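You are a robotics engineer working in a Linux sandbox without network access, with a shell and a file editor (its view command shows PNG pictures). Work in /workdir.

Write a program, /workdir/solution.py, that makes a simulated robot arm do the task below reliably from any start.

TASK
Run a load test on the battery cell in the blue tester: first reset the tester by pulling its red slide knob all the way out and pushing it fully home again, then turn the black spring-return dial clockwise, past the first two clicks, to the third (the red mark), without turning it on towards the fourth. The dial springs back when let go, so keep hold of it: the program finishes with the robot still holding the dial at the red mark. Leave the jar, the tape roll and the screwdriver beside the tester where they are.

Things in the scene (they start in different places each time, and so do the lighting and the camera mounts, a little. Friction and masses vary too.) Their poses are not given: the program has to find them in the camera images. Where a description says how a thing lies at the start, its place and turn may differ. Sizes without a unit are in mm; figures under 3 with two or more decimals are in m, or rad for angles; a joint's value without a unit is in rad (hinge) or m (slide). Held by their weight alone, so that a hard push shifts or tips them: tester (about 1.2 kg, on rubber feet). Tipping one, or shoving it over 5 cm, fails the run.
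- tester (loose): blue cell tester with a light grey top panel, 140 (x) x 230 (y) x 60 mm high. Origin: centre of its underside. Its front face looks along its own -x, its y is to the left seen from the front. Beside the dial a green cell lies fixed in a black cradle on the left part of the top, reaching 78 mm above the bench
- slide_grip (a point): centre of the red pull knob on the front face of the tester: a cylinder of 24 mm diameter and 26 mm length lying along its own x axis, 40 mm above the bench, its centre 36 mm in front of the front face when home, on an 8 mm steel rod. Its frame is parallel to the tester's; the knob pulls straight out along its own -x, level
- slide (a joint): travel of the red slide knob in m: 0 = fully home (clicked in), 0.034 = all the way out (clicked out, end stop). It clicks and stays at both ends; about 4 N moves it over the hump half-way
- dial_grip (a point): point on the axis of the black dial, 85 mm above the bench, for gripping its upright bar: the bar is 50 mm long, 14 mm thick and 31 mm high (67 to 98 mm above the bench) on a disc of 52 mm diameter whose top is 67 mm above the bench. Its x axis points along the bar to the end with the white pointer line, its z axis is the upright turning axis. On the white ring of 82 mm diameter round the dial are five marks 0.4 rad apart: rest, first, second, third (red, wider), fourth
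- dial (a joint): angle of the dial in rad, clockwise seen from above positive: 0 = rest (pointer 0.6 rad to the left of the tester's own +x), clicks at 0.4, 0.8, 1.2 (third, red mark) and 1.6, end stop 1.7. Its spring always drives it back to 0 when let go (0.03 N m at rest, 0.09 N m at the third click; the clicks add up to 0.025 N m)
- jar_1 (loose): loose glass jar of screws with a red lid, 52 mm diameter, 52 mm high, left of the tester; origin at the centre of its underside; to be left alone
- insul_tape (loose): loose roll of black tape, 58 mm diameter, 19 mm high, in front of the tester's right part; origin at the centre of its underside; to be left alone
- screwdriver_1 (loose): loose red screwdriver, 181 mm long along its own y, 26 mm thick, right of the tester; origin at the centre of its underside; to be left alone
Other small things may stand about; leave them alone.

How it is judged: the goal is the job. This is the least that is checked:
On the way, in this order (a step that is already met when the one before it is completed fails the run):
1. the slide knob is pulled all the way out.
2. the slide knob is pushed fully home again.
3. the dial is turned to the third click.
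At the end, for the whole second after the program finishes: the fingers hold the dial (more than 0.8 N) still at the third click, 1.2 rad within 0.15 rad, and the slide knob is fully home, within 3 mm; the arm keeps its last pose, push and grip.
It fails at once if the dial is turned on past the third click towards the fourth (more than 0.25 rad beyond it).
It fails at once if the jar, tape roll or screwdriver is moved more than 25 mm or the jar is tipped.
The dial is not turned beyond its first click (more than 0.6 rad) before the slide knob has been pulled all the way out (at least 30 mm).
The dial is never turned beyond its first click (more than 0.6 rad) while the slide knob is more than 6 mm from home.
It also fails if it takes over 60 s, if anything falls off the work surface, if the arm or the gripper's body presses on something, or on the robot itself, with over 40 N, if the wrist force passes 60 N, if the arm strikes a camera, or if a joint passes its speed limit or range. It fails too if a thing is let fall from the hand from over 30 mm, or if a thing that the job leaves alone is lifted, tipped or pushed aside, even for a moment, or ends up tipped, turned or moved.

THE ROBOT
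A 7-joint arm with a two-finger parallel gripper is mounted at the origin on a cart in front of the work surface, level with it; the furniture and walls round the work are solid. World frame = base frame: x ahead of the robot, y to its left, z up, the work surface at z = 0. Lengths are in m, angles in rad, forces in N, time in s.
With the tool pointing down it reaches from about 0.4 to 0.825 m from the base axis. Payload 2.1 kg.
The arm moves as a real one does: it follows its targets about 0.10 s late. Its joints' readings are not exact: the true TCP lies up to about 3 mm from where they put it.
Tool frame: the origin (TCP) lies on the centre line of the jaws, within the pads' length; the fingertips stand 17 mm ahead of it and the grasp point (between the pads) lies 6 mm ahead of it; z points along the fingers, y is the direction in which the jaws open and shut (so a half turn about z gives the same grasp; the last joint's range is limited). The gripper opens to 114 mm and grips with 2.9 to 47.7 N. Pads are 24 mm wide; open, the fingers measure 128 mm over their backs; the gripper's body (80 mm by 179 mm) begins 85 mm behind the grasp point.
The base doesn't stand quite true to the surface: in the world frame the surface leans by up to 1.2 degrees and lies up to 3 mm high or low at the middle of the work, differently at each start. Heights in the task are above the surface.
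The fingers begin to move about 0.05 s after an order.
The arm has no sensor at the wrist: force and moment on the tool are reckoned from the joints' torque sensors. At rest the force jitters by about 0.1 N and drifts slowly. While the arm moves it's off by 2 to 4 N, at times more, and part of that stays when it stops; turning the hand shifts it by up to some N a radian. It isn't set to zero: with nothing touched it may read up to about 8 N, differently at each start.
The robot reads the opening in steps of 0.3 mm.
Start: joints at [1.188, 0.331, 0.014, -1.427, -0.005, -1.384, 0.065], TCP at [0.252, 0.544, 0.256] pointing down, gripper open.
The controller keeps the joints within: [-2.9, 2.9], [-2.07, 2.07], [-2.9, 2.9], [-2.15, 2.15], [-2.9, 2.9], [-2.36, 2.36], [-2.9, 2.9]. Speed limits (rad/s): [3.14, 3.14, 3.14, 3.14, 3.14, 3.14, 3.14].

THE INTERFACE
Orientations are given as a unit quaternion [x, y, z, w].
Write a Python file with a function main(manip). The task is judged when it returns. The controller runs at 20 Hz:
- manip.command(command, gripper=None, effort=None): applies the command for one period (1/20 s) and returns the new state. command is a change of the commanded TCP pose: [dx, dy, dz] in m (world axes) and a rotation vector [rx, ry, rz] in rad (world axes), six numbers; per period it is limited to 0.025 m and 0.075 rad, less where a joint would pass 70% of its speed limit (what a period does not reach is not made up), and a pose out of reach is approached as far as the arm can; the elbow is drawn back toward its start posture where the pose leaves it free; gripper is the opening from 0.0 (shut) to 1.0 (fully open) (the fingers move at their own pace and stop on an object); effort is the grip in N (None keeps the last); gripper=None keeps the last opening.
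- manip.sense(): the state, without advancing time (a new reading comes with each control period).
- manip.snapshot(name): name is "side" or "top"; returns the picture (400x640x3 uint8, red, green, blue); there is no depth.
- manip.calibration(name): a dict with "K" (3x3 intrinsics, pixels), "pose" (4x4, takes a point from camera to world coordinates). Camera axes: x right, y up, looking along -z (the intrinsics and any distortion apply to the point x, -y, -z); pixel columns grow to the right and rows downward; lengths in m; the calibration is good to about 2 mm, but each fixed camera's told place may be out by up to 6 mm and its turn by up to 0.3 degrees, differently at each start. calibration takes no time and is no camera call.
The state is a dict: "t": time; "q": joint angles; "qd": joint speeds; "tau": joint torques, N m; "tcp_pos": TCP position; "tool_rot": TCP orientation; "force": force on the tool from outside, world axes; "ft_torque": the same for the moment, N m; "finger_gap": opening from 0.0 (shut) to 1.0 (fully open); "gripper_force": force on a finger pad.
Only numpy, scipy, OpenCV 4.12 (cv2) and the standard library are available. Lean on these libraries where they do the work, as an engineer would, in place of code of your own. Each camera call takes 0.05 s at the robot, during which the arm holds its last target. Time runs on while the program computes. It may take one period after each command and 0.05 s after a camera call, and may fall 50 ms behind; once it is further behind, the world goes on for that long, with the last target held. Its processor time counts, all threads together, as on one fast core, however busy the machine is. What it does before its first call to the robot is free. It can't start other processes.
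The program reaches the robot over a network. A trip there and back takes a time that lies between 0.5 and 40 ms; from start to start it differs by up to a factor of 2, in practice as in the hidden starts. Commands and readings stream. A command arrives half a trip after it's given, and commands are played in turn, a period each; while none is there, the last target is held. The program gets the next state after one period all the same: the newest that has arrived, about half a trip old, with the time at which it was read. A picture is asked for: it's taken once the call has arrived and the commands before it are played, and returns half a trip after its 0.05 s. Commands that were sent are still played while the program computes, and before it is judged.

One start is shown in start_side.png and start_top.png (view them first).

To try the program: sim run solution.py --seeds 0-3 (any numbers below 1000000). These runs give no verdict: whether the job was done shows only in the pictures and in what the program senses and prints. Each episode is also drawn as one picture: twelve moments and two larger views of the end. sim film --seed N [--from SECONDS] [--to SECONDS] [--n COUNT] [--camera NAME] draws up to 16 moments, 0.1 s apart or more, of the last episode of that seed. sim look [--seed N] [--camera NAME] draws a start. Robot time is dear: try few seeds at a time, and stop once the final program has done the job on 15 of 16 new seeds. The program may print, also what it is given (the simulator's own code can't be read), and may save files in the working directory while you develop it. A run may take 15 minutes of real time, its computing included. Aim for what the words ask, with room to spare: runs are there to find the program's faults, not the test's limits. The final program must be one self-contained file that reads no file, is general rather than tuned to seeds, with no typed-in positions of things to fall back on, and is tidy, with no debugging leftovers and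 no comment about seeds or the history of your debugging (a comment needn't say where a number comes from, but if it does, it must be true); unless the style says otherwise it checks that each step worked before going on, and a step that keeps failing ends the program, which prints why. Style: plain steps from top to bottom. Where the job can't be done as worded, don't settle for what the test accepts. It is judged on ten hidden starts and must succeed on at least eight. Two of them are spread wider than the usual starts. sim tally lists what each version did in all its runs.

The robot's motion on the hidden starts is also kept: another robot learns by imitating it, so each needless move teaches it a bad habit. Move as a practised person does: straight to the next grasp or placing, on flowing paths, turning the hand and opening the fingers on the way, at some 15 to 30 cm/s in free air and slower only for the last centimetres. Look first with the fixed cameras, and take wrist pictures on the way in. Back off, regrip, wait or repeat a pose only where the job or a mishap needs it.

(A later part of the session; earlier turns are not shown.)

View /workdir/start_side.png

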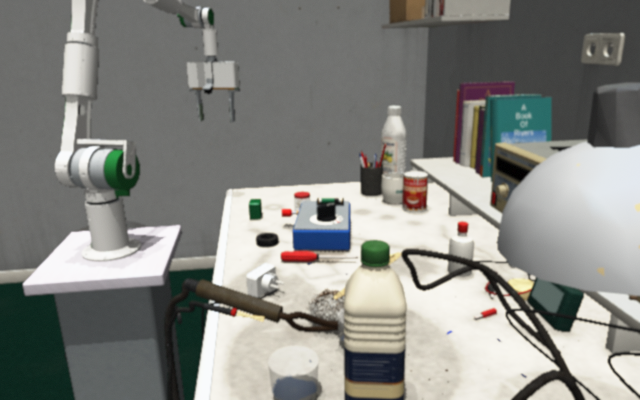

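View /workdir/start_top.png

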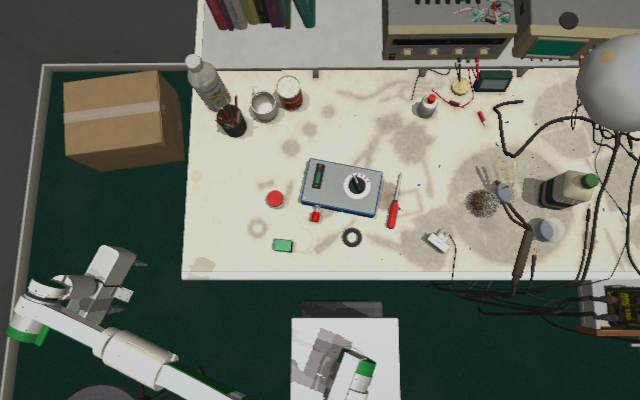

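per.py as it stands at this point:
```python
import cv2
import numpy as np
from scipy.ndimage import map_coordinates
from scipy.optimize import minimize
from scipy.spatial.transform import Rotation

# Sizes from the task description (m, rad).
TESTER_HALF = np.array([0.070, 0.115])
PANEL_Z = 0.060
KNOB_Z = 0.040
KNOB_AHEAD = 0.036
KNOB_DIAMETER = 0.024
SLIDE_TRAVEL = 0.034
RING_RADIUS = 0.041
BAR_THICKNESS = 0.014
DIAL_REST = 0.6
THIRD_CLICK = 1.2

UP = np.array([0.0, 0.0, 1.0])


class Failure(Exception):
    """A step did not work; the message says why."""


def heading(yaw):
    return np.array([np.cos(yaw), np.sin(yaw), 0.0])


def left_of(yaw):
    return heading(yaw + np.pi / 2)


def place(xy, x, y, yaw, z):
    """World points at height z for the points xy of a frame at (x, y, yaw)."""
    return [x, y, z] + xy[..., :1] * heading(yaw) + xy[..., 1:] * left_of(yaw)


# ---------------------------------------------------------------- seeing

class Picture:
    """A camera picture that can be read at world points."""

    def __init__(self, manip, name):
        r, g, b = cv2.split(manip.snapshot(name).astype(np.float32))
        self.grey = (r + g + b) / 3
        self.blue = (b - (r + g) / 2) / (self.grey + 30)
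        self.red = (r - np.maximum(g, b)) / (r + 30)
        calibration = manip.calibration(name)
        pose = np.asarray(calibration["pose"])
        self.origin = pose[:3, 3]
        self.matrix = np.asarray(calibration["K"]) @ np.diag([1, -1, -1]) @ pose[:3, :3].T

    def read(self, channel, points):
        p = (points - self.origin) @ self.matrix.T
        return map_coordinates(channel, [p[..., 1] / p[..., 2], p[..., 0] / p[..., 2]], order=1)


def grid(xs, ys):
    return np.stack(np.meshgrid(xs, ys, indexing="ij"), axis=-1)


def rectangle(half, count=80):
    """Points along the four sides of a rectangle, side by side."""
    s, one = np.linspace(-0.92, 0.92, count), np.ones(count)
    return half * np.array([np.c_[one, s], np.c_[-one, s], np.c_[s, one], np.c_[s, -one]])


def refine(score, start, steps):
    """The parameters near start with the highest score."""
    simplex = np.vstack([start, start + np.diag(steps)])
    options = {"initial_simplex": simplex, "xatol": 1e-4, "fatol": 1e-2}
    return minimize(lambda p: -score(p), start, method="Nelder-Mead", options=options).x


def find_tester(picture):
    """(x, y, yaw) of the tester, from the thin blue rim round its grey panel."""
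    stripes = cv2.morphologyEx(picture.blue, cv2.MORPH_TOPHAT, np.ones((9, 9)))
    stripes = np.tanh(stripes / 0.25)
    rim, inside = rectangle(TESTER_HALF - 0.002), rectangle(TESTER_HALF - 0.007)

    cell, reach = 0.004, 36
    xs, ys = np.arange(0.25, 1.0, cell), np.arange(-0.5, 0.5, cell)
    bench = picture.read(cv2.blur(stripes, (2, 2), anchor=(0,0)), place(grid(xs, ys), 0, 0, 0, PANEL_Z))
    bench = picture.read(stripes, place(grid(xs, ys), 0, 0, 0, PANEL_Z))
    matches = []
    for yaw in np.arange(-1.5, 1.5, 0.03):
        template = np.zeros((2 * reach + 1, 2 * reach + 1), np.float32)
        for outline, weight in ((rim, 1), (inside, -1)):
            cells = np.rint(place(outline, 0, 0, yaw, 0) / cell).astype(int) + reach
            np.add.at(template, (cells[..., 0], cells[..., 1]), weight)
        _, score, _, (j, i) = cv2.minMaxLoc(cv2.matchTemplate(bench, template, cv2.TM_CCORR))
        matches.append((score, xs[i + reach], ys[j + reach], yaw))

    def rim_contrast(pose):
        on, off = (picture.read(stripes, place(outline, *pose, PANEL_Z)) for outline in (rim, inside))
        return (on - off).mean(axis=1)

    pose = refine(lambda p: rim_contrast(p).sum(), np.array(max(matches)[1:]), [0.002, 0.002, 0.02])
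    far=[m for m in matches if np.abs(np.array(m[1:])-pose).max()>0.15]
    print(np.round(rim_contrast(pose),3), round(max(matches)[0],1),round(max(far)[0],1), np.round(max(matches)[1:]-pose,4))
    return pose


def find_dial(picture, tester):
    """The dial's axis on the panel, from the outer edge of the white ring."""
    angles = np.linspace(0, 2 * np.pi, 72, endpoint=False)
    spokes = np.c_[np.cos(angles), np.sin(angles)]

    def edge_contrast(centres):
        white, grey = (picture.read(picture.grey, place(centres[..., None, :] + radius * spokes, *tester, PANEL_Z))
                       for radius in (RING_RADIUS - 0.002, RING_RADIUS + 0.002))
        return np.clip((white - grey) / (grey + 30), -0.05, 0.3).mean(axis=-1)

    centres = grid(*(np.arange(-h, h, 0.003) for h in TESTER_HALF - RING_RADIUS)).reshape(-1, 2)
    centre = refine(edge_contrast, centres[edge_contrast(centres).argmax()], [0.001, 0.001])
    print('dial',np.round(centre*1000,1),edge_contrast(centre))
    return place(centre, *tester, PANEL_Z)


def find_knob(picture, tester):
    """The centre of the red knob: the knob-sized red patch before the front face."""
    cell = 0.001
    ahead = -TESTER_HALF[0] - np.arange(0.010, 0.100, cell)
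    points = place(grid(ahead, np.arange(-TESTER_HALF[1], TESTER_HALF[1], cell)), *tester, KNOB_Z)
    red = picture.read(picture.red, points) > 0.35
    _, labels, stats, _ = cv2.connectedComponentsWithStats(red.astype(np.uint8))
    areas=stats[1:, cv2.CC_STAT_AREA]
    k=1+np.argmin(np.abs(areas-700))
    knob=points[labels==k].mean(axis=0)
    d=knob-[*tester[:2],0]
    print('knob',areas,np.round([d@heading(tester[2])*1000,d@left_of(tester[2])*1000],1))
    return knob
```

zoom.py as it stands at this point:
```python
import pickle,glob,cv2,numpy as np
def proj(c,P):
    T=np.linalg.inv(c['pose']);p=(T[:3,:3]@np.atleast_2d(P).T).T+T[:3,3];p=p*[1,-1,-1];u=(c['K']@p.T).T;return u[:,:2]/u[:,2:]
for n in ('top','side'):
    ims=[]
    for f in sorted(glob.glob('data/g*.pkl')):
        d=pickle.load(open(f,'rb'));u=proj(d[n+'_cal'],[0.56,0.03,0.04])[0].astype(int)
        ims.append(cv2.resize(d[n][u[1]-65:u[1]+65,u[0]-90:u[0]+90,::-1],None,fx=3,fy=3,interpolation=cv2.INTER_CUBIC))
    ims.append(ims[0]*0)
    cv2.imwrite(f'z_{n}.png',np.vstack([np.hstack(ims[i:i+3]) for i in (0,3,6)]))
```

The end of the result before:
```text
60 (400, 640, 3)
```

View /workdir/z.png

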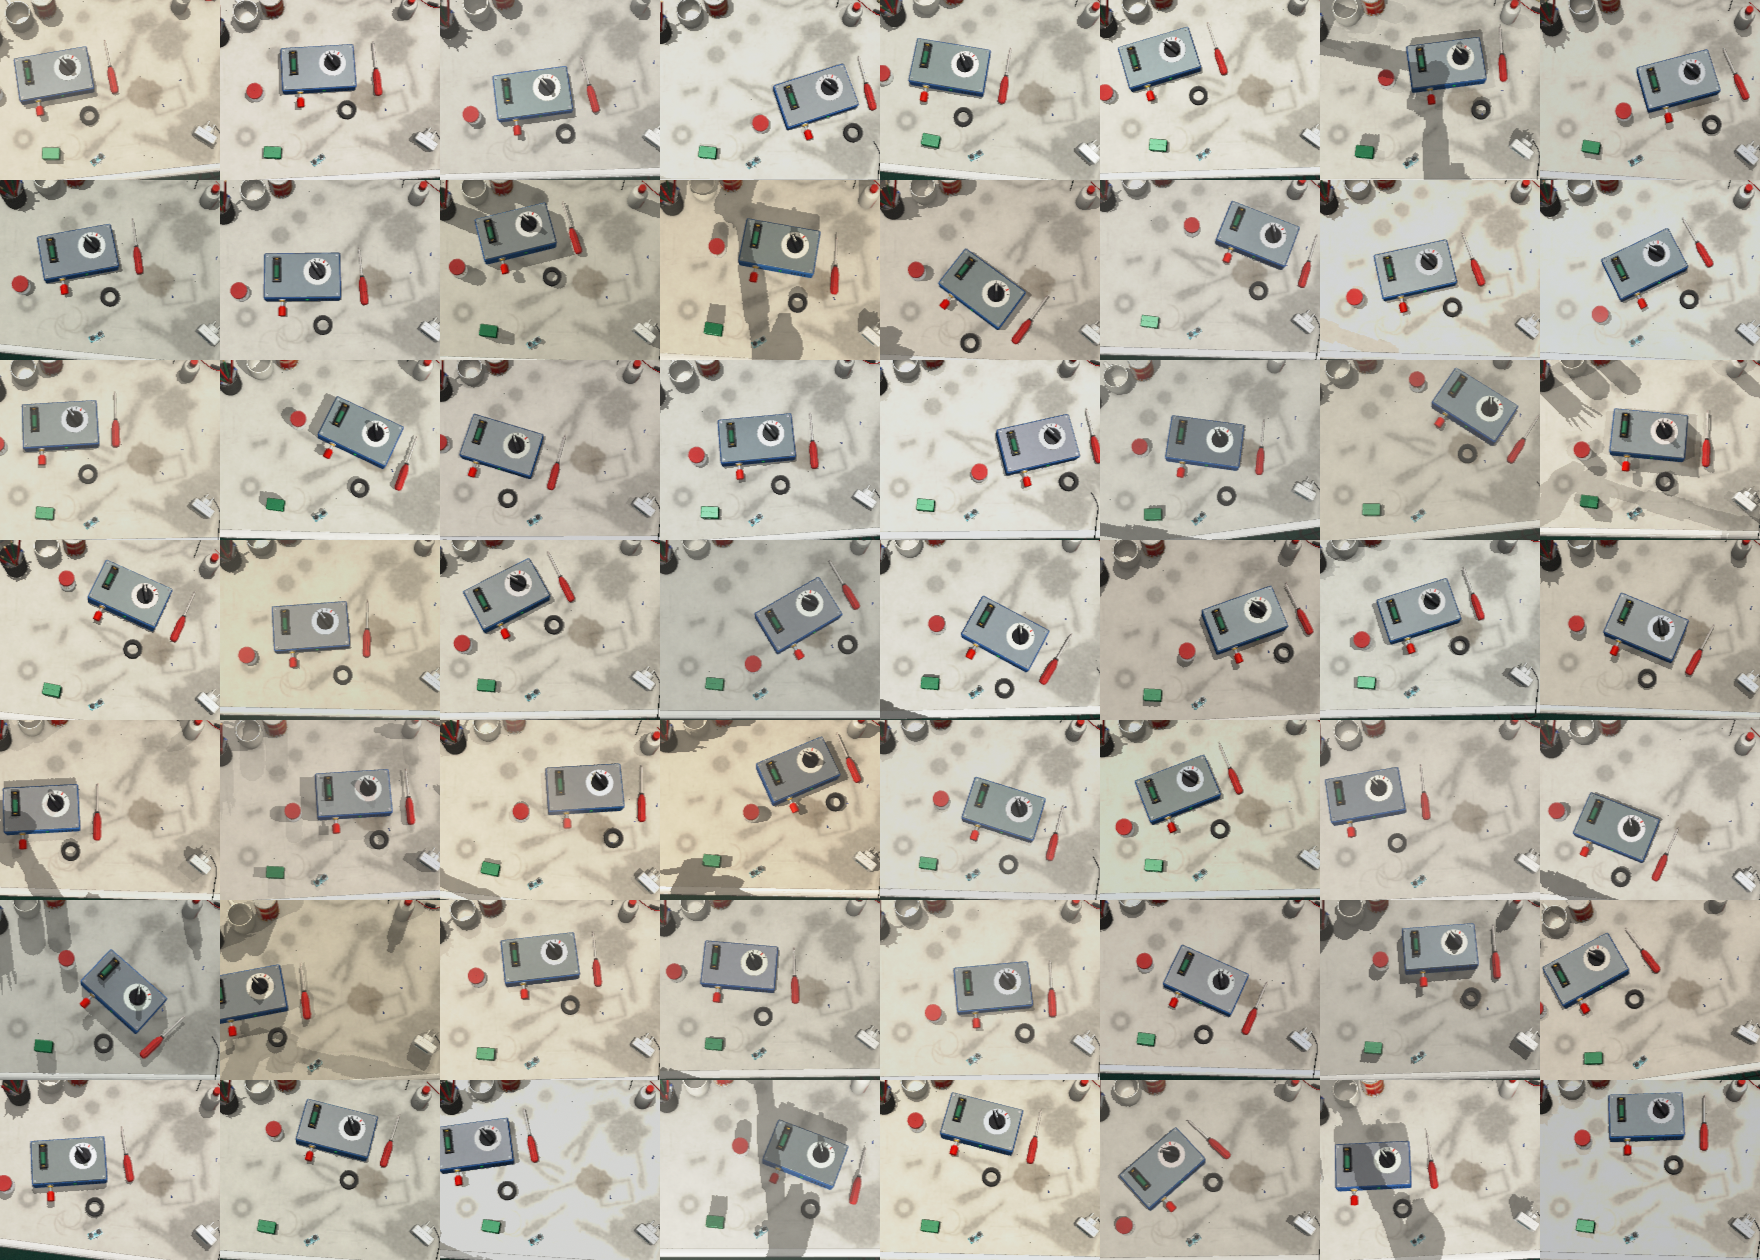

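```bash
cd /workdir; python3 - <<'E'
s=open('per.py').read()
a=s.index('def find_tester');b=s.index('def find_dial')
s=s[:a]+'''def find_tester(picture):
    """(x, y, yaw) of the tester, from the thin blue rim round its grey panel."""
    stripes = cv2.morphologyEx(picture.blue, cv2.MORPH_TOPHAT, np.ones((9, 9)))
    stripes = np.tanh((stripes / 0.12) ** 2)
    rim, inside = rectangle(TESTER_HALF - 0.001), rectangle(TESTER_HALF - 0.008)

    cell, reach = 0.003, 46
    xs, ys = np.arange(0.28, 0.95, cell), np.arange(-0.42, 0.42, cell)
    bench = picture.read(stripes, place(grid(xs, ys), 0, 0, 0, PANEL_Z))
    matches = []
    for yaw in np.arange(-1.2, 1.2, 0.025):
        template = np.zeros((2 * reach + 1, 2 * reach + 1), np.float32)
        for outline, weight in ((rim, 1), (inside, -1)):
            cells = np.rint(place(outline, 0, 0, yaw, 0) / cell).astype(int) + reach
            np.add.at(template, (cells[..., 0], cells[..., 1]), weight)
        _, score, _, (j, i) = cv2.minMaxLoc(cv2.matchTemplate(bench, template, cv2.TM_CCORR))
        matches.append((score, xs[i + reach], ys[j + reach], yaw))

    def rim_contrast(pose):
        on, off = (picture.read(stripes, place(outline, *pose, PANEL_Z)) for outline in (rim, inside))
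        return (on - off).mean(axis=1)

    pose = refine(lambda p: rim_contrast(p).sum(), np.array(max(matches)[1:]), [0.002, 0.002, 0.02])
    far=[m for m in matches if np.abs(np.array(m[1:])-pose).max()>0.15]
    print(np.round(rim_contrast(pose),2), round(max(matches)[0]),round(max(far)[0]),end=' ')
    return pose


'''+s[b:]
s=s.replace("edge_contrast(centre))","round(edge_contrast(centre),2),end=' ')").replace("*1000],1))","*1000],1),end=' ')")
open('per.py','w').write(s)
E
cat > t4.py <<'E'
from per import *
import pickle,glob,time
class M:
    def __init__(s,d): s.d=d
    def snapshot(s,n): return s.d[n]
    def calibration(s,n): return s.d[n+'_cal']
ds=[pickle.load(open(f,'rb')) for f in sorted(glob.glob('data/g*.pkl'))]
print(np.round([d['top_cal']['pose'][:3,3] for d in ds],3))
for f in sorted(glob.glob('looks/t*.png')):
    ds.append({'top':cv2.imread(f)[...,::-1],'top_cal':ds[3]['top_cal']})
for i,d in enumerate(ds):
    t0=time.process_time();p=Picture(M(d),'top');print(i,end=' ')
    try:
        T=find_tester(p);D=find_dial(p,T);K=find_knob(p,T);print(np.round(T,3),round(time.process_time()-t0,2))
    except Exception as e: print('ERR',e)
E
python3 t4.py
```

```text
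[[0.257 0.05  1.369]
 [0.279 0.056 1.366]
 [0.238 0.028 1.389]
 [0.23  0.039 1.378]
 [0.233 0.029 1.388]
 [0.275 0.058 1.365]
 [0.261 0.03  1.396]
 [0.245 0.042 1.358]]
0 [0.44 0.84 0.57 0.74] 176 120 dial [ 12.8 -44.6] 0.25 knob [676] [-102.6   60.7] [ 0.64  -0.076 -0.485] 0.51
1 [0.14 0.75 0.25 0.59] 117 42 dial [ 12.9 -45.3] 0.28 knob [658] [-102.6   58.9] [0.593 0.063 0.008] 0.4
2 [0.23 0.83 0.56 0.7 ] 161 112 dial [ 12.5 -44. ] 0.25 knob [635] [-103.3   61.4] [ 0.642 -0.054 -0.587] 0.37
3 [0.7  0.87 0.55 0.33] 162 45 dial [ 12.6 -45. ] 0.25 knob [659] [-102.6   61. ] [ 0.623  0.011 -0.02 ] 0.45
4 [0.45 0.75 0.29 0.75] 151 115 dial [ 12.7 -43.5] 0.23 knob [652] [-102.4   61.6] [ 0.626  0.123 -0.44 ] 0.4
5 [0.56 0.76 0.13 0.54] 145 59 dial [ 12.8 -45. ] 0.12 knob [650] [-102.6   59.9] [ 0.556  0.034 -0.29 ] 0.49
6 [0.33 0.75 0.08 0.7 ] 133 32 dial [ 11.9 -46.5] 0.12 knob [566] [-101.8   60.9] [0.556 0.085 0.044] 0.49
7 [0.63 0.92 0.52 0.64] 167 42 dial [ 12.7 -45.1] 0.23 knob [651] [-103.4   60.2] [ 0.56   0.034 -0.227] 0.39
8 [0.28 0.77 0.26 0.4 ] 126 30 dial [ 12.7 -44.9] 0.17 knob [549] [-101.8   60.5] [0.576 0.183 0.162] 0.39
9 [-0.   0.  -0.   0.9] 69 66 dial [ -9.3 -65.9] 0.09 ERR attempt to get argmin of an empty sequence
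10 [0.7  0.93 0.56 0.53] 198 43 dial [ 12.2 -44.6] 0.25 knob [578] [-102.4   60.7] [0.514 0.065 0.124] 0.47
11 [ 0.58  0.69  0.73 -0.04] 140 84 dial [ 12.2 -46. ] 0.19 knob [609] [-102.5   58.5] [ 0.504 -0.125  0.299] 0.5
12 [0.63 0.99 0.75 0.94] 222 41 dial [ 12.5 -45. ] 0.24 knob [681] [-104.5   62. ] [ 0.601  0.134 -0.184] 0.51
13 [0.44 0.89 0.53 0.24] 150 71 dial [ 13.2 -44.5] 0.17 knob [675] [-102.5   60.2] [0.627 0.166 0.289] 0.49
14 [0.34 0.85 0.79 0.57] 178 36 dial [ 12.7 -45.9] 0.21 knob [640] [-102.7   59.5] [ 0.607 -0.038  0.119] 0.5
15 [0.51 0.77 0.86 0.05] 154 54 dial [ 12.8 -45.5] 0.17 knob [622] [-102.4   59.1] [ 0.554 -0.074  0.246] 0.5
16 [0.49 0.93 0.76 0.75] 177 40 dial [ 12.6 -45.2] 0.27 knob [677] [-103.2   60.9] [0.581 0.11  0.173] 0.47
17 [0.53 0.9  0.78 0.7 ] 208 43 dial [ 13.1 -45.1] 0.26 knob [651] [-103.9   61. ] [ 0.507  0.096 -0.005] 0.51
18 [0.52 0.8  0.69 0.3 ] 153 46 dial [ 13.2 -44.9] 0.29 knob [683] [-102.    60.4] [0.646 0.116 0.232] 0.49
19 [0.51 0.98 0.83 0.87] 216 38 dial [ 12.3 -45.6] 0.28 knob [676] [-104.8   60.9] [ 0.596 -0.018 -0.198] 0.43
20 [0.59 0.75 0.47 0.69] 181 118 dial [ 12.3 -44. ] 0.29 knob [633] [-103.2   61. ] [ 0.468  0.038 -0.66 ] 0.41
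21 [ 0.46 -0.01  0.99  0.  ] 109 86 dial [-20.8  22. ] 0.07 knob [13] [-106.8   -1.1] [ 0.694 -0.116  1.169] 0.45
22 [0.68 0.93 0.69 0.56] 199 44 dial [ 12.6 -45.4] 0.14 knob [638] [-103.4   60. ] [0.527 0.058 0.207] 0.46
23 [0.62 0.88 0.81 0.33] 186 121 dial [ 12.5 -46.3] 0.2 knob [616] [-102.9   59.4] [0.543 0.029 0.444] 0.49
24 [0.54 0.98 0.72 0.81] 192 34 dial [ 12.8 -45.3] 0.2 knob [603] [-103.4   61.6] [0.606 0.163 0.049] 0.39
25 [ 0.43  0.82 -0.03  0.61] 127 114 dial [ 12.5 -45.1] 0.27 knob [654] [-102.6   59. ] [ 0.581 -0.08  -0.471] 0.45
26 [0.41 0.71 0.04 0.77] 146 76 dial [ 12.5 -44.1] 0.2 knob [639] [-102.2   60.2] [ 0.54   0.159 -0.314] 0.47
27 [ 0.4   0.8   0.58 -0.1 ] 119 35 dial [ 12.8 -43.8] 0.28 knob [647] [-102.4   60.5] [0.559 0.052 0.077] 0.38
28 [0.63 0.89 0.72 0.16] 178 46 dial [ 12.4 -47.3] 0.19 knob [633] [-102.8   58.3] [ 0.541 -0.132  0.212] 0.49
29 [0.   0.01 0.   0.9 ] 74 46 dial [ 22.5 -72.4] 0.07 ERR attempt to get argmin of an empty sequence
30 [0.21 0.89 0.49 0.78] 157 112 dial [ 13.6 -44.7] 0.23 knob [595] [-102.1   61.7] [ 0.664 -0.127 -0.601] 0.49
31 [0.54 0.91 0.7  0.48] 197 44 dial [ 13.  -44.9] 0.25 knob [694] [-103.3   60.5] [ 0.573  0.015 -0.116] 0.43
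32 [-0.01  0.55  0.99 -0.  ] 116 104 dial [-1.6 34.3] 0.22 knob [1583] [-135.7   78.6] [ 0.66  -0.109  1.113] 0.51
33 [0.65 0.94 0.42 0.59] 180 32 dial [ 12.3 -45.2] 0.2 knob [552] [-102.8   60.4] [0.536 0.071 0.06 ] 0.51
34 [0.6  0.99 0.95 0.75] 230 121 dial [ 12.4 -46.6] 0.21 knob [688] [-104.7   60.8] [0.639 0.143 0.478] 0.46
35 [0.69 0.97 0.97 0.59] 237 120 dial [ 12.1 -47.2] 0.27 knob [618] [-104.1   59.7] [ 0.571 -0.074  0.519] 0.41
36 [0.53 0.93 0.68 0.84] 213 118 dial [ 12.3 -45.4] 0.23 knob [664] [-103.5   60.9] [ 0.514 -0.032 -0.517] 0.49
37 [0.63 0.95 0.95 0.5 ] 211 109 dial [ 12.4 -47.3] 0.21 knob [646] [-103.9   58.4] [ 0.556 -0.092  0.336] 0.48
38 [0.61 0.94 0.71 0.46] 188 80 dial [ 12.1 -46. ] 0.2 knob [651] [-103.    59.1] [0.587 0.046 0.304] 0.43
39 [0.01 0.55 0.99 0.  ] 114 102 dial [-2.  34.7] 0.22 knob [1400] [-132.1   82.8] [ 0.56  -0.033  1.157] 0.43
40 [0.71 0.96 0.76 0.72] 211 42 dial [ 11.8 -44.4] 0.26 knob [668] [-103.9   60.5] [0.531 0.22  0.038] 0.52
41 [0.49 0.77 0.06 0.49] 131 34 dial [ 12.5 -46.3] 0.22 knob [599] [-101.6   57.7] [ 0.574 -0.058  0.05 ] 0.33
42 [0.51 0.95 0.79 0.75] 215 38 dial [ 12.2 -46.3] 0.26 knob [534] [-103.5   59.5] [ 0.591 -0.094  0.047] 0.47
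43 [ 0.03  0.58 -0.    0.99] 122 108 dial [ 22.2 -37.1] 0.08 knob [1237] [-141.5 -101.9] [ 0.677 -0.019 -1.176] 0.48
44 [ 0.42  0.73 -0.15  0.42] 96 70 dial [ 12.3 -45.5] 0.21 knob [566] [-101.7   58.9] [ 0.528 -0.028 -0.326] 0.48
45 [0.68 0.96 0.88 0.8 ] 214 118 dial [ 12.5 -45.9] 0.26 knob [641] [-103.7   60.5] [0.593 0.11  0.367] 0.41
46 [0.3  0.88 0.26 0.49] 135 34 dial [ 12.6 -44.8] 0.27 knob [593] [-102.5   60.3] [0.574 0.209 0.164] 0.43
47 [0.62 0.83 0.16 0.74] 159 110 dial [ 12.1 -44.2] 0.29 knob [591] [-103.1   60.5] [ 0.474  0.115 -0.399] 0.44
48 [0.67 0.95 0.79 0.9 ] 226 112 dial [ 12.4 -45.3] 0.28 knob [660] [-104.1   61.6] [ 0.522 -0.028 -0.758] 0.47
49 [0.5  0.86 0.63 0.82] 185 38 dial [ 13.  -44.7] 0.28 knob [698] [-103.2   61.5] [0.518 0.265 0.176] 0.44
50 [0.44 0.91 0.66 0.58] 196 42 dial [ 12.7 -45.7] 0.24 knob [616] [-102.7   60. ] [0.625 0.042 0.105] 0.42
51 [ 0.34  0.88 -0.22  0.65] 110 37 dial [ 12.2 -45.2] 0.23 knob [618] [-101.8   59.2] [ 0.602  0.105 -0.104] 0.42
52 [0.62 0.89 0.64 0.13] 153 33 dial [ 12.3 -44.8] 0.22 knob [559] [-102.5   60.2] [0.533 0.003 0.078] 0.4
53 [0.51 0.78 0.19 0.65] 159 112 dial [ 12.9 -45.3] 0.16 knob [620] [-102.6   59.6] [ 0.557  0.025 -0.449] 0.39
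54 [ 0.37  0.8  -0.26  0.52] 98 32 dial [ 12.5 -46.8] 0.22 knob [625] [-100.3   56.7] [ 0.657 -0.019  0.066] 0.39
55 [0.4  0.88 0.69 0.58] 182 121 dial [ 12.8 -45.8] 0.22 knob [678] [-102.6   60.1] [0.592 0.207 0.501] 0.36
56 [0.59 0.81 0.01 0.61] 140 38 dial [ 12.3 -45.4] 0.29 knob [656] [-101.9   59.6] [0.554 0.139 0.053] 0.44
57 [0.39 0.88 0.37 0.62] 156 52 dial [ 13.1 -45. ] 0.25 knob [653] [-102.5   60. ] [ 0.654 -0.011 -0.277] 0.43
58 [0.48 0.87 0.39 0.62] 179 45 dial [ 13.  -44.4] 0.18 knob [651] [-102.8   60.8] [0.608 0.244 0.124] 0.44
59 [0.4  0.96 0.52 0.72] 184 109 dial [ 12.1 -45.4] 0.27 knob [434] [-103.1   60.2] [ 0.574 -0.095 -0.395] 0.4
60 [0.51 0.97 0.79 0.88] 227 52 dial [ 13.  -44.9] 0.19 knob [694] [-104.2   61. ] [ 0.675  0.035 -0.274] 0.41
61 [0.46 0.88 0.67 0.4 ] 158 110 dial [ 12.4 -46.2] 0.23 knob [626] [-102.7   59.4] [0.533 0.155 0.718] 0.51
62 [0.51 0.8  0.38 0.56] 159 37 dial [ 12.4 -44.9] 0.28 knob [638] [-103.    60.5] [0.542 0.185 0.037] 0.48
63 [0.42 0.99 0.95 0.85] 238 54 dial [ 12.9 -45.9] 0.19 knob [669] [-104.8   60.6] [0.697 0.021 0.014] 0.5
64 [ 0.22  0.71  0.8  -0.26] 95 47 dial [ 12.3 -43.5] 0.28 knob [674] [-101.7   60.2] [ 0.552 -0.16  -0.244] 0.46
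65 [0.25 0.75 0.26 0.79] 144 43 dial [ 12.4 -46.7] 0.29 knob [656] [-102.1   59.3] [0.661 0.028 0.001] 0.35
66 [-0.01  0.53  0.99  0.  ] 112 82 dial [-2.5 35.3] 0.29 knob [1122] [-134.4   87.8] [ 0.539 -0.068  1.093] 0.45
67 [ 0.32  0.69 -0.26  0.45] 94 38 dial [ 12.9 -50.1] 0.29 knob [646] [-102.    54.2] [ 0.564  0.125 -0.114] 0.47
```

```bash
cd /workdir; python3 - <<'E'
s=open('per.py').read()
a=s.index('def find_tester');b=s.index('def find_dial')
s=s[:a]+'''def outline_tester(picture):
    """Rough (x, y, yaw) of the tester: the blue outline that is nearest its size."""
    stripes = cv2.morphologyEx(picture.blue, cv2.MORPH_TOPHAT, np.ones((9, 9)))
    boxes = []
    for level in (0.06, 0.09, 0.13, 0.18):
        contours, _ = cv2.findContours((stripes > level).astype(np.uint8), cv2.RETR_LIST, cv2.CHAIN_APPROX_NONE)
        for contour in (c for c in contours if len(c) > 100):
            corners = picture.locate(contour[:, 0], PANEL_Z)[:, :2].astype(np.float32)
            centre, size, angle = cv2.minAreaRect(corners)
            yaw = np.radians(angle + (90 if size[0] > size[1] else 0))
            misfit = np.linalg.norm(np.sort(size) - 2 * TESTER_HALF)
            boxes.append((misfit, *centre, (yaw + np.pi / 2) % np.pi - np.pi / 2))
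    if not boxes or min(boxes)[0] > 0.03:
        raise Failure("the blue tester is not in the top picture")
    print('%.4f'%min(boxes)[0],end=' ')
    return np.array(min(boxes)[1:])


def find_tester(picture):
    """(x, y, yaw) of the tester, fitted to the edge between its grey panel and blue rim."""
    rough = outline_tester(picture)
    normals = np.repeat([[1, 0], [-1, 0], [0, 1], [0, -1]], 50, axis=0)
    along = np.tile(np.linspace(-0.85, 0.85, 50), 4)[:, None] * np.abs(normals[:, ::-1])
    across = np.arange(-0.018, 0.008, 0.00025)
    scans = place(((normals + along) * TESTER_HALF)[:, None] + across[:, None] * normals[:, None], *rough, PANEL_Z)
    rise = gaussian_filter1d(np.minimum(picture.read(picture.blue, scans), 0.4), 5, order=1)
    edges = scans[np.arange(len(scans)), rise.argmax(axis=1)]

    def misses(p):
        offsets = edges - [p[0], p[1], 0]
        local = np.c_[offsets @ heading(p[2]), offsets @ left_of(p[2])]
        return (local * normals).sum(axis=1) - np.abs(normals) @ p[3:]

    fit = least_squares(misses, np.r_[rough, TESTER_HALF - 0.004], loss="soft_l1", f_scale=0.001)
    print(np.round(fit.x[3:]*1000,1),'%.2f %.2f'%(np.median(np.abs(fit.fun))*1000,np.mean(np.abs(fit.fun)<0.002)),np.round(fit.x[:3]-rough,3),end=' ')
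    return fit.x[:3]


'''+s[b:]
s=s.replace("import map_coordinates","import gaussian_filter1d, map_coordinates").replace("import minimize","import least_squares, minimize")
s=s.replace('''

def grid(''','''
    def locate(self, pixels, z):
        rays = np.c_[pixels, np.ones(len(pixels))] @ np.linalg.inv(self.matrix).T
        return self.origin + rays * (z - self.origin[2]) / rays[:, 2:]


def grid(''')
open('per.py','w').write(s)
E
python3 t4.py | tail -68
```

```text
0 0.0090 [ 64.7 110. ] 0.29 0.94 [ 0.006 -0.003  0.001] dial [ 12.  -44.6] 0.25 knob [677] [-103.1   60.9] [ 0.64  -0.076 -0.484] 0.18
1 0.0060 [ 64.4 109.2] 0.41 0.96 [ 0.005 -0.    -0.001] dial [ 12.2 -44.6] 0.28 knob [663] [-103.   60.] [0.594 0.062 0.011] 0.16
2 0.0046 [ 64.5 110.2] 0.30 0.92 [ 0.007 -0.004 -0.007] dial [ 12.  -44.2] 0.25 knob [629] [-103.3   61.5] [ 0.642 -0.054 -0.584] 0.15
3 0.0063 [ 65.3 109.6] 0.39 0.98 [ 0.001  0.    -0.007] dial [ 11.5 -45.2] 0.25 knob [662] [-104.2   60.3] [ 0.624  0.011 -0.023] 0.15
4 0.0051 [ 64.3 109.5] 0.31 0.97 [ 0.005 -0.     0.002] dial [ 11.7 -43.7] 0.23 knob [652] [-103.3   61.6] [ 0.627  0.122 -0.438] 0.17
5 0.0056 [ 64.6 109.4] 0.40 0.97 [ 0.004 -0.001  0.006] dial [ 11.8 -44.3] 0.12 knob [642] [-103.5   60.6] [ 0.557  0.033 -0.289] 0.15
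6 0.0057 [ 65.1 109.7] 0.40 0.98 [ 0.     0.001 -0.007] dial [ 12.4 -44.9] 0.12 knob [559] [-102.5   61.3] [0.556 0.083 0.034] 0.14
7 0.0037 [ 65.2 110. ] 0.44 0.96 [ 0.006 -0.001  0.003] dial [ 11.7 -45. ] 0.23 knob [650] [-104.    60.7] [ 0.561  0.034 -0.224] 0.15
8 0.0066 [ 64.7 109.4] 0.55 0.96 [ 0.006  0.001 -0.009] dial [ 12.3 -44.7] 0.17 knob [561] [-101.5   61.1] [0.576 0.183 0.167] 0.14
9 0.0050 [ 66.4 108. ] 2.76 0.38 [ 0.007  0.001 -0.011] dial [ 15.3 -45.9] 0.18 knob [556] [-92.   66.5] [0.587 0.047 0.123] 0.13
10 0.0047 [ 65.5 109.8] 0.52 0.98 [-0.001  0.     0.002] dial [ 11.7 -44.5] 0.25 knob [585] [-102.8   60.9] [0.515 0.065 0.125] 0.11
11 0.0031 [ 64.4 108.4] 0.29 0.96 [ 0.004 -0.002  0.002] dial [ 11.  -46.4] 0.19 knob [610] [-103.2   58.5] [ 0.505 -0.124  0.303] 0.12
12 0.0272 [ 61.3 111.5] 0.57 0.73 [ 0.008 -0.001 -0.001] dial [ 17.9 -45. ] 0.24 knob [675] [-99.4  61.6] [ 0.596  0.135 -0.187] 0.12
13 0.0106 [ 65.  109.5] 0.42 0.94 [0.006 0.001 0.002] dial [ 12.5 -44.7] 0.17 knob [679] [-103.1   60.1] [0.628 0.166 0.29 ] 0.12
14 0.0212 [ 62.2 110.5] 0.58 0.70 [0.009 0.    0.003] dial [ 15.8 -45.9] 0.21 knob [643] [-98.6  60.7] [ 0.603 -0.038  0.129] 0.09
15 0.0031 [ 64.7 109.2] 0.29 0.97 [0.004 0.001 0.001] dial [ 11.8 -46.6] 0.17 knob [622] [-102.8   58.3] [ 0.555 -0.073  0.251] 0.09
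16 0.0048 [ 65.4 110.6] 0.47 0.98 [-0.001 -0.     0.001] dial [ 12. -45.] 0.27 knob [674] [-104.1   61. ] [0.582 0.11  0.172] 0.1
17 0.0040 [ 65.2 111.1] 0.41 0.97 [ 0.004 -0.     0.01 ] dial [ 12.  -45.4] 0.26 knob [649] [-104.9   60.9] [ 0.508  0.097 -0.004] 0.07
18 0.0229 [ 64.9 109.5] 0.38 0.91 [0.011 0.002 0.001] dial [ 13.  -45.2] 0.29 knob [685] [-101.    61.3] [0.645 0.116 0.243] 0.07
19 0.0101 [ 65.9 111.1] 0.42 0.93 [ 0.006 -0.001  0.005] dial [ 11.8 -45.8] 0.28 knob [679] [-105.1   60.9] [ 0.597 -0.018 -0.196] 0.1
20 0.0028 [ 64.9 109.7] 0.18 0.98 [ 0.002 -0.001  0.   ] dial [ 11.3 -44.2] 0.29 knob [632] [-104.1   61. ] [ 0.469  0.038 -0.658] 0.09
21 0.0228 [ 64.7 108.2] 0.32 0.91 [ 0.011 -0.004  0.001] dial [ 13.  -44.8] 0.21 knob [602] [-100.5   59.4] [ 0.634 -0.135 -0.4  ] 0.06
22 0.0060 [ 65.3 110. ] 0.37 0.99 [-0.001  0.     0.001] dial [ 11.6 -45.3] 0.14 knob [632] [-104.1   60.1] [0.528 0.058 0.209] 0.1
23 0.0044 [ 65.  109.8] 0.26 0.96 [0.004 0.001 0.002] dial [ 11.4 -46.6] 0.2 knob [613] [-103.5   59.4] [0.544 0.029 0.446] 0.07
24 0.0027 [ 65.8 111.2] 0.53 0.95 [ 0.008  0.001 -0.028] dial [ 12.1 -45.5] 0.2 knob [599] [-103.8   61.9] [0.606 0.163 0.053] 0.07
25 0.0067 [ 64.7 109.1] 0.33 0.95 [ 0.005 -0.002  0.003] dial [ 11.5 -44.5] 0.27 knob [648] [-103.   60.] [ 0.581 -0.081 -0.467] 0.09
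26 0.0033 [ 64.4 109.2] 0.33 0.96 [ 0.004 -0.     0.001] dial [ 11.4 -43.5] 0.2 knob [642] [-102.9   61.1] [ 0.541  0.158 -0.311] 0.08
27 0.0222 [ 64.6 109. ] 0.37 0.90 [0.011 0.001 0.001] dial [ 12.7 -44.7] 0.28 knob [646] [-101.8   60.2] [0.559 0.053 0.083] 0.07
28 0.0041 [ 65.1 108.6] 0.35 0.97 [ 0.004 -0.002 -0.001] dial [ 11.2 -47.3] 0.19 knob [644] [-103.4   58.7] [ 0.542 -0.132  0.215] 0.07
29 0.0073 [ 63.5 107.9] 0.47 0.96 [ 0.005 -0.001  0.001] dial [ 10.7 -44. ] 0.29 knob [585] [-101.3   59.8] [ 0.55   0.028 -0.152] 0.06
30 0.0072 [ 64.2 110.6] 0.38 0.82 [ 0.006 -0.004  0.001] dial [ 14.1 -44.6] 0.23 knob [595] [-101.4   61.7] [ 0.664 -0.127 -0.602] 0.06
31 0.0245 [ 64.8 110. ] 0.41 0.88 [ 0.011 -0.001  0.   ] dial [ 13.7 -45.2] 0.25 knob [699] [-102.3   60.6] [ 0.572  0.015 -0.114] 0.07
32 0.0189 [ 64.5 109.1] 0.29 0.89 [ 0.01  -0.004  0.   ] dial [ 13.2 -43.7] 0.22 knob [652] [-101.7   60.9] [ 0.636 -0.051 -0.457] 0.07
33 0.0050 [ 65.6 110. ] 0.52 0.97 [0.003 0.    0.003] dial [ 11.6 -45. ] 0.2 knob [558] [-103.4   61. ] [0.536 0.071 0.062] 0.06
34 0.0022 [ 66.5 111.6] 0.26 0.97 [-0.001  0.001  0.005] dial [ 12.2 -46.4] 0.21 knob [687] [-104.9   60.8] [0.639 0.144 0.478] 0.06
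35 0.0038 [ 65.9 111.3] 0.27 0.97 [0.004 0.    0.006] dial [ 11.4 -47.1] 0.27 knob [617] [-104.6   59.8] [ 0.571 -0.074  0.519] 0.06
36 0.0055 [ 65.5 110.8] 0.26 0.96 [ 0.003 -0.002  0.002] dial [ 11.4 -45.4] 0.23 knob [672] [-104.3   61.3] [ 0.515 -0.033 -0.515] 0.06
37 0.0084 [ 65.8 110.6] 0.36 0.97 [ 0.004 -0.001 -0.001] dial [ 11.6 -47.2] 0.21 knob [648] [-104.5   58.9] [ 0.557 -0.092  0.337] 0.07
38 0.0067 [ 65.4 109.9] 0.33 0.96 [0.004 0.001 0.006] dial [ 11.3 -46.2] 0.2 knob [646] [-103.7   59.2] [0.587 0.046 0.305] 0.07
39 0.0054 [ 64.6 108.8] 0.35 0.97 [ 0.003 -0.001  0.007] dial [ 11.8 -44.2] 0.22 knob [629] [-102.    60.6] [ 0.534  0.024 -0.413] 0.07
40 0.0040 [ 65.6 110.5] 0.47 0.97 [-0.001 -0.     0.005] dial [ 11.  -44.9] 0.26 knob [666] [-103.7   61.1] [0.532 0.221 0.047] 0.07
41 0.0062 [ 64.8 109. ] 0.37 0.98 [ 0.005  0.    -0.001] dial [ 11.7 -45.9] 0.22 knob [593] [-102.4   58.1] [ 0.575 -0.059  0.051] 0.07
42 0.0095 [ 65.7 110.6] 0.37 0.97 [ 0.006 -0.    -0.007] dial [ 11.6 -46.1] 0.26 knob [530] [-103.9   59.6] [ 0.592 -0.094  0.047] 0.07
43 0.0074 [ 64.4 108.4] 0.33 0.93 [ 0.005 -0.001 -0.   ] dial [ 11.9 -45.6] 0.28 knob [639] [-101.8   58.2] [ 0.649 -0.075  0.395] 0.07
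44 0.0055 [ 64.4 108.6] 0.36 0.97 [ 0.003 -0.001  0.002] dial [ 11.7 -44.7] 0.21 knob [562] [-102.    59.9] [ 0.528 -0.029 -0.323] 0.07
45 0.0036 [ 65.6 110.8] 0.32 0.98 [-0.001  0.     0.001] dial [ 11.8 -45.6] 0.26 knob [642] [-104.5   60.8] [0.594 0.11  0.368] 0.06
46 0.0090 [ 64.9 109.6] 0.49 0.95 [0.005 0.001 0.001] dial [ 12.1 -44.6] 0.27 knob [587] [-102.8   60.9] [0.574 0.209 0.167] 0.06
47 0.0030 [ 65.  109.7] 0.36 0.97 [ 0.002 -0.    -0.001] dial [ 11.3 -43.7] 0.29 knob [586] [-103.8   61.4] [ 0.474  0.114 -0.397] 0.07
48 0.0043 [ 65.8 111.4] 0.21 0.98 [-0.  0. -0.] dial [ 11.7 -45.3] 0.28 knob [657] [-104.6   62. ] [ 0.522 -0.028 -0.755] 0.06
49 0.0056 [ 65.3 110.6] 0.43 0.98 [-0.001 -0.001  0.002] dial [ 12.3 -44.8] 0.28 knob [696] [-103.6   61.6] [0.518 0.265 0.178] 0.06
50 0.0187 [ 64.7 109.8] 0.50 0.87 [ 0.011  0.001 -0.006] dial [ 13.1 -45.9] 0.24 knob [614] [-101.    61.3] [0.624 0.042 0.118] 0.07
51 0.0038 [ 64.7 108.9] 0.56 0.93 [ 0.008 -0.001 -0.003] dial [ 11.7 -44. ] 0.23 knob [615] [-102.1   60.5] [ 0.602  0.104 -0.103] 0.07
52 0.0059 [ 65.3 109.4] 0.47 0.97 [ 0.004 -0.     0.005] dial [ 11.7 -45.3] 0.22 knob [561] [-103.1   60. ] [0.534 0.004 0.081] 0.06
53 0.0060 [ 64.6 109.5] 0.29 0.97 [ 0.004 -0.001 -0.002] dial [ 11.9 -44.9] 0.16 knob [621] [-103.4   60.5] [ 0.557  0.024 -0.446] 0.07
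54 0.0095 [ 65.4 108.3] 2.35 0.43 [ 0.008  0.002 -0.017] dial [ 14.  -46.5] 0.22 knob [575] [-92.9  64. ] [ 0.653 -0.02   0.128] 0.06
55 0.0228 [ 64.7 110.3] 0.28 0.88 [ 0.01   0.005 -0.003] dial [ 12.6 -45.9] 0.22 knob [677] [-102.3   60.3] [0.592 0.207 0.504] 0.07
56 0.0069 [ 64.7 109.1] 0.47 0.98 [-0.001 -0.     0.003] dial [ 11.6 -44.5] 0.29 knob [657] [-102.4   60.7] [0.554 0.138 0.055] 0.07
57 0.0211 [ 64.7 109.8] 0.41 0.88 [ 0.011 -0.003  0.003] dial [ 13.9 -44.7] 0.25 knob [646] [-101.6   60.4] [ 0.653 -0.011 -0.276] 0.07
58 0.0081 [ 64.9 109.8] 0.49 0.95 [ 0.007  0.001 -0.01 ] dial [ 11.9 -44.2] 0.18 knob [648] [-103.3   61.5] [0.609 0.244 0.128] 0.07
59 0.0085 [ 65.8 110.3] 0.35 0.94 [ 0.006 -0.002  0.01 ] dial [ 11.7 -45.3] 0.27 knob [433] [-103.4   60.5] [ 0.574 -0.095 -0.394] 0.07
60 0.0085 [ 65.7 111.2] 0.45 0.94 [ 0.008 -0.002 -0.007] dial [ 12.6 -44.9] 0.19 knob [696] [-104.5   61.1] [ 0.675  0.035 -0.272] 0.07
61 0.0067 [ 65.2 110. ] 0.19 0.97 [ 0.003  0.002 -0.002] dial [ 11.7 -46.2] 0.23 knob [623] [-103.3   59.5] [0.534 0.156 0.72 ] 0.06
62 0.0070 [ 64.8 109.7] 0.56 0.98 [-0.001 -0.     0.005] dial [ 11.2 -44.7] 0.28 knob [638] [-104.   61.] [0.543 0.185 0.041] 0.06
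63 0.0228 [ 65.2 111.4] 1.90 0.51 [ 0.   -0.    0.01] dial [ 28.3 -46. ] 0.19 knob [572] [-92.2  60.2] [0.682 0.021 0.011] 0.06
64 0.0214 [ 64.8 108.7] 0.66 0.79 [ 0.01  -0.003 -0.003] dial [ 14.5 -45. ] 0.28 knob [679] [-100.3   58.2] [ 0.55  -0.158 -0.249] 0.07
65 0.0182 [ 69.6 109.5] 1.29 0.62 [0.005 0.001 0.007] dial [ 20.2 -45.5] 0.29 knob [620] [-94.2  61.3] [0.653 0.026 0.007] 0.07
66 0.0054 [ 64.2 108.9] 0.36 0.96 [ 0.003 -0.001  0.014] dial [ 11.7 -44.5] 0.29 knob [527] [-102.4   60.5] [ 0.517 -0.009 -0.48 ] 0.07
67 0.0192 [ 64.4 108.5] 0.40 0.94 [ 0.011 -0.001  0.002] dial [ 12.3 -43.8] 0.29 knob [646] [-102.1   60.7] [ 0.564  0.119 -0.11 ] 0.07
```

```bash
cd /workdir; python3 - <<'E'
s=open('per.py').read()
a=s.index('def find_tester');b=s.index('def find_dial')
s=s[:a]+'''def find_tester(picture):
    """(x, y, yaw) of the tester, fitted to the edge between its grey panel and blue rim."""
    normals = np.repeat([[1, 0], [-1, 0], [0, 1], [0, -1]], 50, axis=0)
    along = np.tile(np.linspace(-0.85, 0.85, 50), 4)[:, None] * np.abs(normals[:, ::-1])
    blue = np.minimum(picture.blue, 0.4)

    def misses(p, edges):
        offsets = edges - [p[0], p[1], 0]
        local = np.c_[offsets @ heading(p[2]), offsets @ left_of(p[2])]
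        return (local * normals).sum(axis=1) - np.abs(normals) @ p[3:]

    pose_and_size = np.r_[outline_tester(picture), TESTER_HALF - 0.004]
    for reach in (0.022, 0.008):
        across = np.arange(-reach, reach, 0.00025)[:, None] * normals[:, None]
        scans = place(((normals + along) * pose_and_size[3:])[:, None] + across, *pose_and_size[:3], PANEL_Z)
        rise = gaussian_filter1d(picture.read(blue, scans), 5, order=1)
        edges = scans[np.arange(len(scans)), rise.argmax(axis=1)]
        fit = least_squares(misses, pose_and_size, loss="soft_l1", f_scale=0.001, args=(edges,))
        pose_and_size = fit.x
    print(np.round(fit.x[3:]*1000,1),'%.2f %.2f'%(np.median(np.abs(fit.fun))*1000,np.mean(np.abs(fit.fun)<0.002)),end=' ')
    return pose_and_size[:3]


'''+s[b:]
open('per.py','w').write(s)
E
python3 t4.py | tail -68
```

```text
0 0.0090 [ 64.9 110. ] 0.26 0.99 dial [ 12.  -44.6] 0.25 knob [678] [-103.2   60.8] [ 0.64  -0.076 -0.484] 0.09
1 0.0060 [ 64.4 109.2] 0.32 1.00 dial [ 12.1 -44.6] 0.28 knob [664] [-103.4   59.8] [0.594 0.062 0.008] 0.08
2 0.0046 [ 64.7 110.3] 0.29 0.99 dial [ 11.9 -44.2] 0.25 knob [628] [-103.4   61.5] [ 0.642 -0.054 -0.584] 0.08
3 0.0063 [ 65.4 109.5] 0.43 1.00 dial [ 11.8 -45.2] 0.25 knob [664] [-104.2   60.2] [ 0.624  0.011 -0.025] 0.07
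4 0.0051 [ 64.5 109.6] 0.37 0.99 dial [ 11.8 -43.6] 0.23 knob [653] [-103.4   61.5] [ 0.627  0.122 -0.439] 0.08
5 0.0056 [ 64.7 109.4] 0.48 1.00 dial [ 11.9 -44.3] 0.12 knob [641] [-103.5   60.6] [ 0.557  0.033 -0.29 ] 0.08
6 0.0057 [ 65.2 109.6] 0.39 0.99 dial [ 12.4 -44.8] 0.12 knob [569] [-102.6   61.1] [0.556 0.083 0.033] 0.08
7 0.0037 [ 65.4 110. ] 0.49 1.00 dial [ 11.7 -45. ] 0.23 knob [647] [-104.1   60.6] [ 0.561  0.034 -0.224] 0.08
8 0.0066 [ 64.8 109.4] 0.53 1.00 dial [ 12.3 -44.6] 0.17 knob [548] [-101.9   61. ] [0.577 0.183 0.165] 0.07
9 0.0050 [ 63.9 108.2] 0.53 0.99 dial [ 11.9 -44.7] 0.18 knob [637] [-101.6   59.5] [0.594 0.048 0.048] 0.08
10 0.0047 [ 65.6 109.8] 0.49 1.00 dial [ 11.6 -44.5] 0.25 knob [586] [-103.    60.8] [0.515 0.065 0.124] 0.07
11 0.0031 [ 64.5 108.5] 0.38 1.00 dial [ 11.  -46.4] 0.19 knob [606] [-103.5   58.4] [ 0.505 -0.124  0.301] 0.07
12 0.0272 [ 66.1 111.5] 0.53 1.00 dial [ 12.  -45.1] 0.24 knob [676] [-105.    61.9] [ 0.601  0.134 -0.184] 0.07
13 0.0106 [ 65.1 109.5] 0.48 0.98 dial [ 12.5 -44.7] 0.17 knob [678] [-103.1   60.2] [0.628 0.166 0.291] 0.08
14 0.0212 [ 64.9 110.5] 0.46 0.98 dial [ 11.8 -45.8] 0.21 knob [654] [-103.4   59.8] [ 0.607 -0.038  0.121] 0.08
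15 0.0031 [ 64.7 109.2] 0.39 1.00 dial [ 11.8 -46.6] 0.17 knob [624] [-102.8   58.3] [ 0.555 -0.073  0.25 ] 0.08
16 0.0048 [ 65.5 110.6] 0.51 0.99 dial [ 12. -45.] 0.27 knob [678] [-104.1   60.9] [0.582 0.11  0.171] 0.08
17 0.0040 [ 65.5 111.1] 0.37 1.00 dial [ 12.3 -45.4] 0.26 knob [628] [-105.    60.5] [ 0.508  0.097 -0.007] 0.08
18 0.0229 [ 65.  109.5] 0.45 0.99 dial [ 12.5 -45.1] 0.29 knob [682] [-102.3   60.6] [0.646 0.117 0.236] 0.08
19 0.0101 [ 66.1 111.1] 0.49 1.00 dial [ 11.8 -45.7] 0.28 knob [677] [-105.2   60.8] [ 0.597 -0.018 -0.197] 0.08
20 0.0028 [ 64.9 109.6] 0.22 1.00 dial [ 11.4 -44.1] 0.29 knob [633] [-104.2   61. ] [ 0.469  0.038 -0.659] 0.08
21 0.0228 [ 64.4 108.4] 0.36 0.98 dial [ 12.2 -44.9] 0.21 knob [599] [-101.7   58.9] [ 0.635 -0.136 -0.404] 0.07
22 0.0060 [ 65.4 110. ] 0.46 1.00 dial [ 11.7 -45.3] 0.14 knob [634] [-104.1   60.1] [0.528 0.058 0.208] 0.08
23 0.0044 [ 65.1 109.8] 0.28 1.00 dial [ 11.4 -46.5] 0.2 knob [619] [-103.8   59.4] [0.544 0.029 0.445] 0.08
24 0.0027 [ 65.9 111.2] 0.50 1.00 dial [ 12.  -45.4] 0.2 knob [604] [-104.2   61.7] [0.607 0.163 0.051] 0.07
25 0.0067 [ 64.8 109.1] 0.26 0.99 dial [ 11.5 -44.4] 0.27 knob [648] [-103.2   59.9] [ 0.581 -0.081 -0.469] 0.08
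26 0.0033 [ 64.5 109.2] 0.40 1.00 dial [ 11.5 -43.4] 0.2 knob [640] [-103.2   61. ] [ 0.541  0.158 -0.314] 0.08
27 0.0222 [ 64.7 109. ] 0.54 1.00 dial [ 11.8 -44.7] 0.28 knob [637] [-103.1   59.9] [0.56  0.053 0.078] 0.07
28 0.0041 [ 65.2 108.7] 0.46 1.00 dial [ 11.3 -47.4] 0.19 knob [634] [-103.6   58.5] [ 0.542 -0.132  0.214] 0.08
29 0.0073 [ 63.6 107.9] 0.47 0.99 dial [ 10.8 -44. ] 0.29 knob [580] [-101.3   59.8] [ 0.55   0.028 -0.153] 0.07
30 0.0072 [ 64.1 110.6] 0.34 0.90 dial [ 14.1 -44.6] 0.23 knob [590] [-101.4   61.8] [ 0.664 -0.127 -0.601] 0.07
31 0.0245 [ 65.6 110. ] 0.51 1.00 dial [ 12.1 -45.2] 0.25 knob [694] [-103.5   60.7] [ 0.574  0.015 -0.112] 0.07
32 0.0189 [ 64.1 109.1] 0.35 0.98 dial [ 12.6 -43.7] 0.22 knob [647] [-102.3   60.8] [ 0.637 -0.051 -0.458] 0.07
33 0.0050 [ 65.6 110. ] 0.50 1.00 dial [ 11.6 -44.9] 0.2 knob [558] [-103.5   61.1] [0.536 0.071 0.062] 0.07
34 0.0022 [ 66.6 111.6] 0.31 1.00 dial [ 12.2 -46.5] 0.21 knob [685] [-104.9   60.8] [0.639 0.144 0.476] 0.07
35 0.0038 [ 65.9 111.3] 0.26 1.00 dial [ 11.4 -47.1] 0.27 knob [616] [-104.8   59.8] [ 0.571 -0.074  0.518] 0.07
36 0.0055 [ 65.7 110.9] 0.28 1.00 dial [ 11.4 -45.4] 0.23 knob [667] [-104.4   61.1] [ 0.515 -0.033 -0.516] 0.07
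37 0.0084 [ 65.9 110.6] 0.39 1.00 dial [ 11.6 -47.2] 0.21 knob [646] [-104.6   58.8] [ 0.557 -0.092  0.337] 0.08
38 0.0067 [ 65.5 109.9] 0.37 1.00 dial [ 11.3 -46.1] 0.2 knob [647] [-103.8   59. ] [0.587 0.046 0.304] 0.07
39 0.0054 [ 64.6 108.8] 0.31 1.00 dial [ 11.9 -44. ] 0.22 knob [632] [-102.2   60.5] [ 0.534  0.024 -0.414] 0.1
40 0.0040 [ 65.7 110.5] 0.55 1.00 dial [ 11.  -44.8] 0.26 knob [662] [-104.2   61. ] [0.532 0.221 0.045] 0.08
41 0.0062 [ 64.8 109. ] 0.32 1.00 dial [ 11.6 -46. ] 0.22 knob [592] [-102.5   58.1] [ 0.575 -0.059  0.05 ] 0.07
42 0.0095 [ 65.7 110.7] 0.40 1.00 dial [ 11.6 -46.1] 0.26 knob [527] [-103.9   59.5] [ 0.592 -0.094  0.047] 0.08
43 0.0074 [ 64.5 108.5] 0.37 0.99 dial [ 11.7 -45.5] 0.28 knob [630] [-102.1   58.2] [ 0.65  -0.075  0.393] 0.07
44 0.0055 [ 64.5 108.6] 0.45 1.00 dial [ 11.6 -44.7] 0.21 knob [574] [-102.4   59.9] [ 0.528 -0.029 -0.325] 0.07
45 0.0036 [ 65.7 110.8] 0.43 1.00 dial [ 11.8 -45.6] 0.26 knob [643] [-104.5   60.7] [0.594 0.11  0.367] 0.07
46 0.0090 [ 65.  109.6] 0.49 0.98 dial [ 11.9 -44.6] 0.27 knob [590] [-102.9   60.9] [0.574 0.209 0.167] 0.07
47 0.0030 [ 65.  109.7] 0.33 1.00 dial [ 11.2 -43.7] 0.29 knob [588] [-103.9   61.3] [ 0.474  0.114 -0.398] 0.07
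48 0.0043 [ 65.9 111.3] 0.23 1.00 dial [ 11.6 -45.3] 0.28 knob [657] [-104.6   61.9] [ 0.522 -0.028 -0.756] 0.08
49 0.0056 [ 65.4 110.6] 0.47 1.00 dial [ 12.3 -44.8] 0.28 knob [703] [-103.8   61.6] [0.518 0.265 0.177] 0.08
50 0.0187 [ 65.2 109.9] 0.42 1.00 dial [ 12.1 -45.6] 0.24 knob [610] [-103.1   60. ] [0.625 0.042 0.105] 0.07
51 0.0038 [ 65. 109.] 0.50 1.00 dial [ 11.5 -44.1] 0.23 knob [609] [-102.5   60.3] [ 0.602  0.104 -0.104] 0.07
52 0.0059 [ 65.3 109.4] 0.47 1.00 dial [ 11.6 -45.4] 0.22 knob [561] [-103.2   59.9] [0.534 0.004 0.08 ] 0.1
53 0.0060 [ 64.7 109.6] 0.29 1.00 dial [ 11.9 -44.9] 0.16 knob [624] [-103.4   60.4] [ 0.557  0.024 -0.447] 0.09
54 0.0095 [ 65.  108.5] 0.47 0.98 dial [ 11.7 -45.5] 0.22 knob [623] [-100.9   58.2] [ 0.658 -0.02   0.067] 0.08
55 0.0228 [ 65.1 110.3] 0.28 0.98 dial [ 11.9 -45.8] 0.22 knob [677] [-103.3   60.1] [0.593 0.208 0.502] 0.08
56 0.0069 [ 64.9 109.1] 0.57 1.00 dial [ 11.6 -44.4] 0.29 knob [652] [-102.7   60.5] [0.554 0.138 0.052] 0.07
57 0.0211 [ 64.9 109.8] 0.50 0.99 dial [ 12.5 -44.8] 0.25 knob [645] [-103.    60.6] [ 0.655 -0.011 -0.275] 0.08
58 0.0081 [ 65.1 109.9] 0.60 1.00 dial [ 11.9 -44.1] 0.18 knob [646] [-103.5   61.5] [0.609 0.244 0.126] 0.07
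59 0.0085 [ 65.8 110.4] 0.32 1.00 dial [ 11.6 -45.3] 0.27 knob [434] [-103.7   60.4] [ 0.575 -0.096 -0.395] 0.07
60 0.0085 [ 65.7 111.2] 0.48 0.98 dial [ 12.5 -45. ] 0.19 knob [693] [-104.6   61.1] [ 0.675  0.035 -0.272] 0.07
61 0.0067 [ 65.3 110. ] 0.22 1.00 dial [ 11.7 -46.2] 0.23 knob [623] [-103.4   59.5] [0.534 0.156 0.719] 0.06
62 0.0070 [ 64.8 109.7] 0.55 1.00 dial [ 11.2 -44.7] 0.28 knob [641] [-104.    61.1] [0.543 0.185 0.041] 0.07
63 0.0228 [ 66.2 111.3] 0.43 0.96 dial [ 12.5 -46.1] 0.19 knob [682] [-105.    60.7] [0.697 0.021 0.017] 0.08
64 0.0214 [ 64.1 108.6] 0.42 0.99 dial [ 11.5 -45.2] 0.28 knob [675] [-102.    59.3] [ 0.553 -0.159 -0.238] 0.07
65 0.0182 [ 64.2 109.5] 0.43 0.97 dial [ 11.6 -45.4] 0.29 knob [654] [-103.    60.2] [ 0.661  0.027 -0.002] 0.07
66 0.0054 [ 64.2 108.9] 0.27 0.99 dial [ 11.6 -44.4] 0.29 knob [526] [-102.5   60.5] [ 0.517 -0.009 -0.48 ] 0.07
67 0.0192 [ 64.2 108.5] 0.56 1.00 dial [ 11.9 -44. ] 0.29 knob [647] [-102.7   60.4] [ 0.564  0.119 -0.112] 0.07
```

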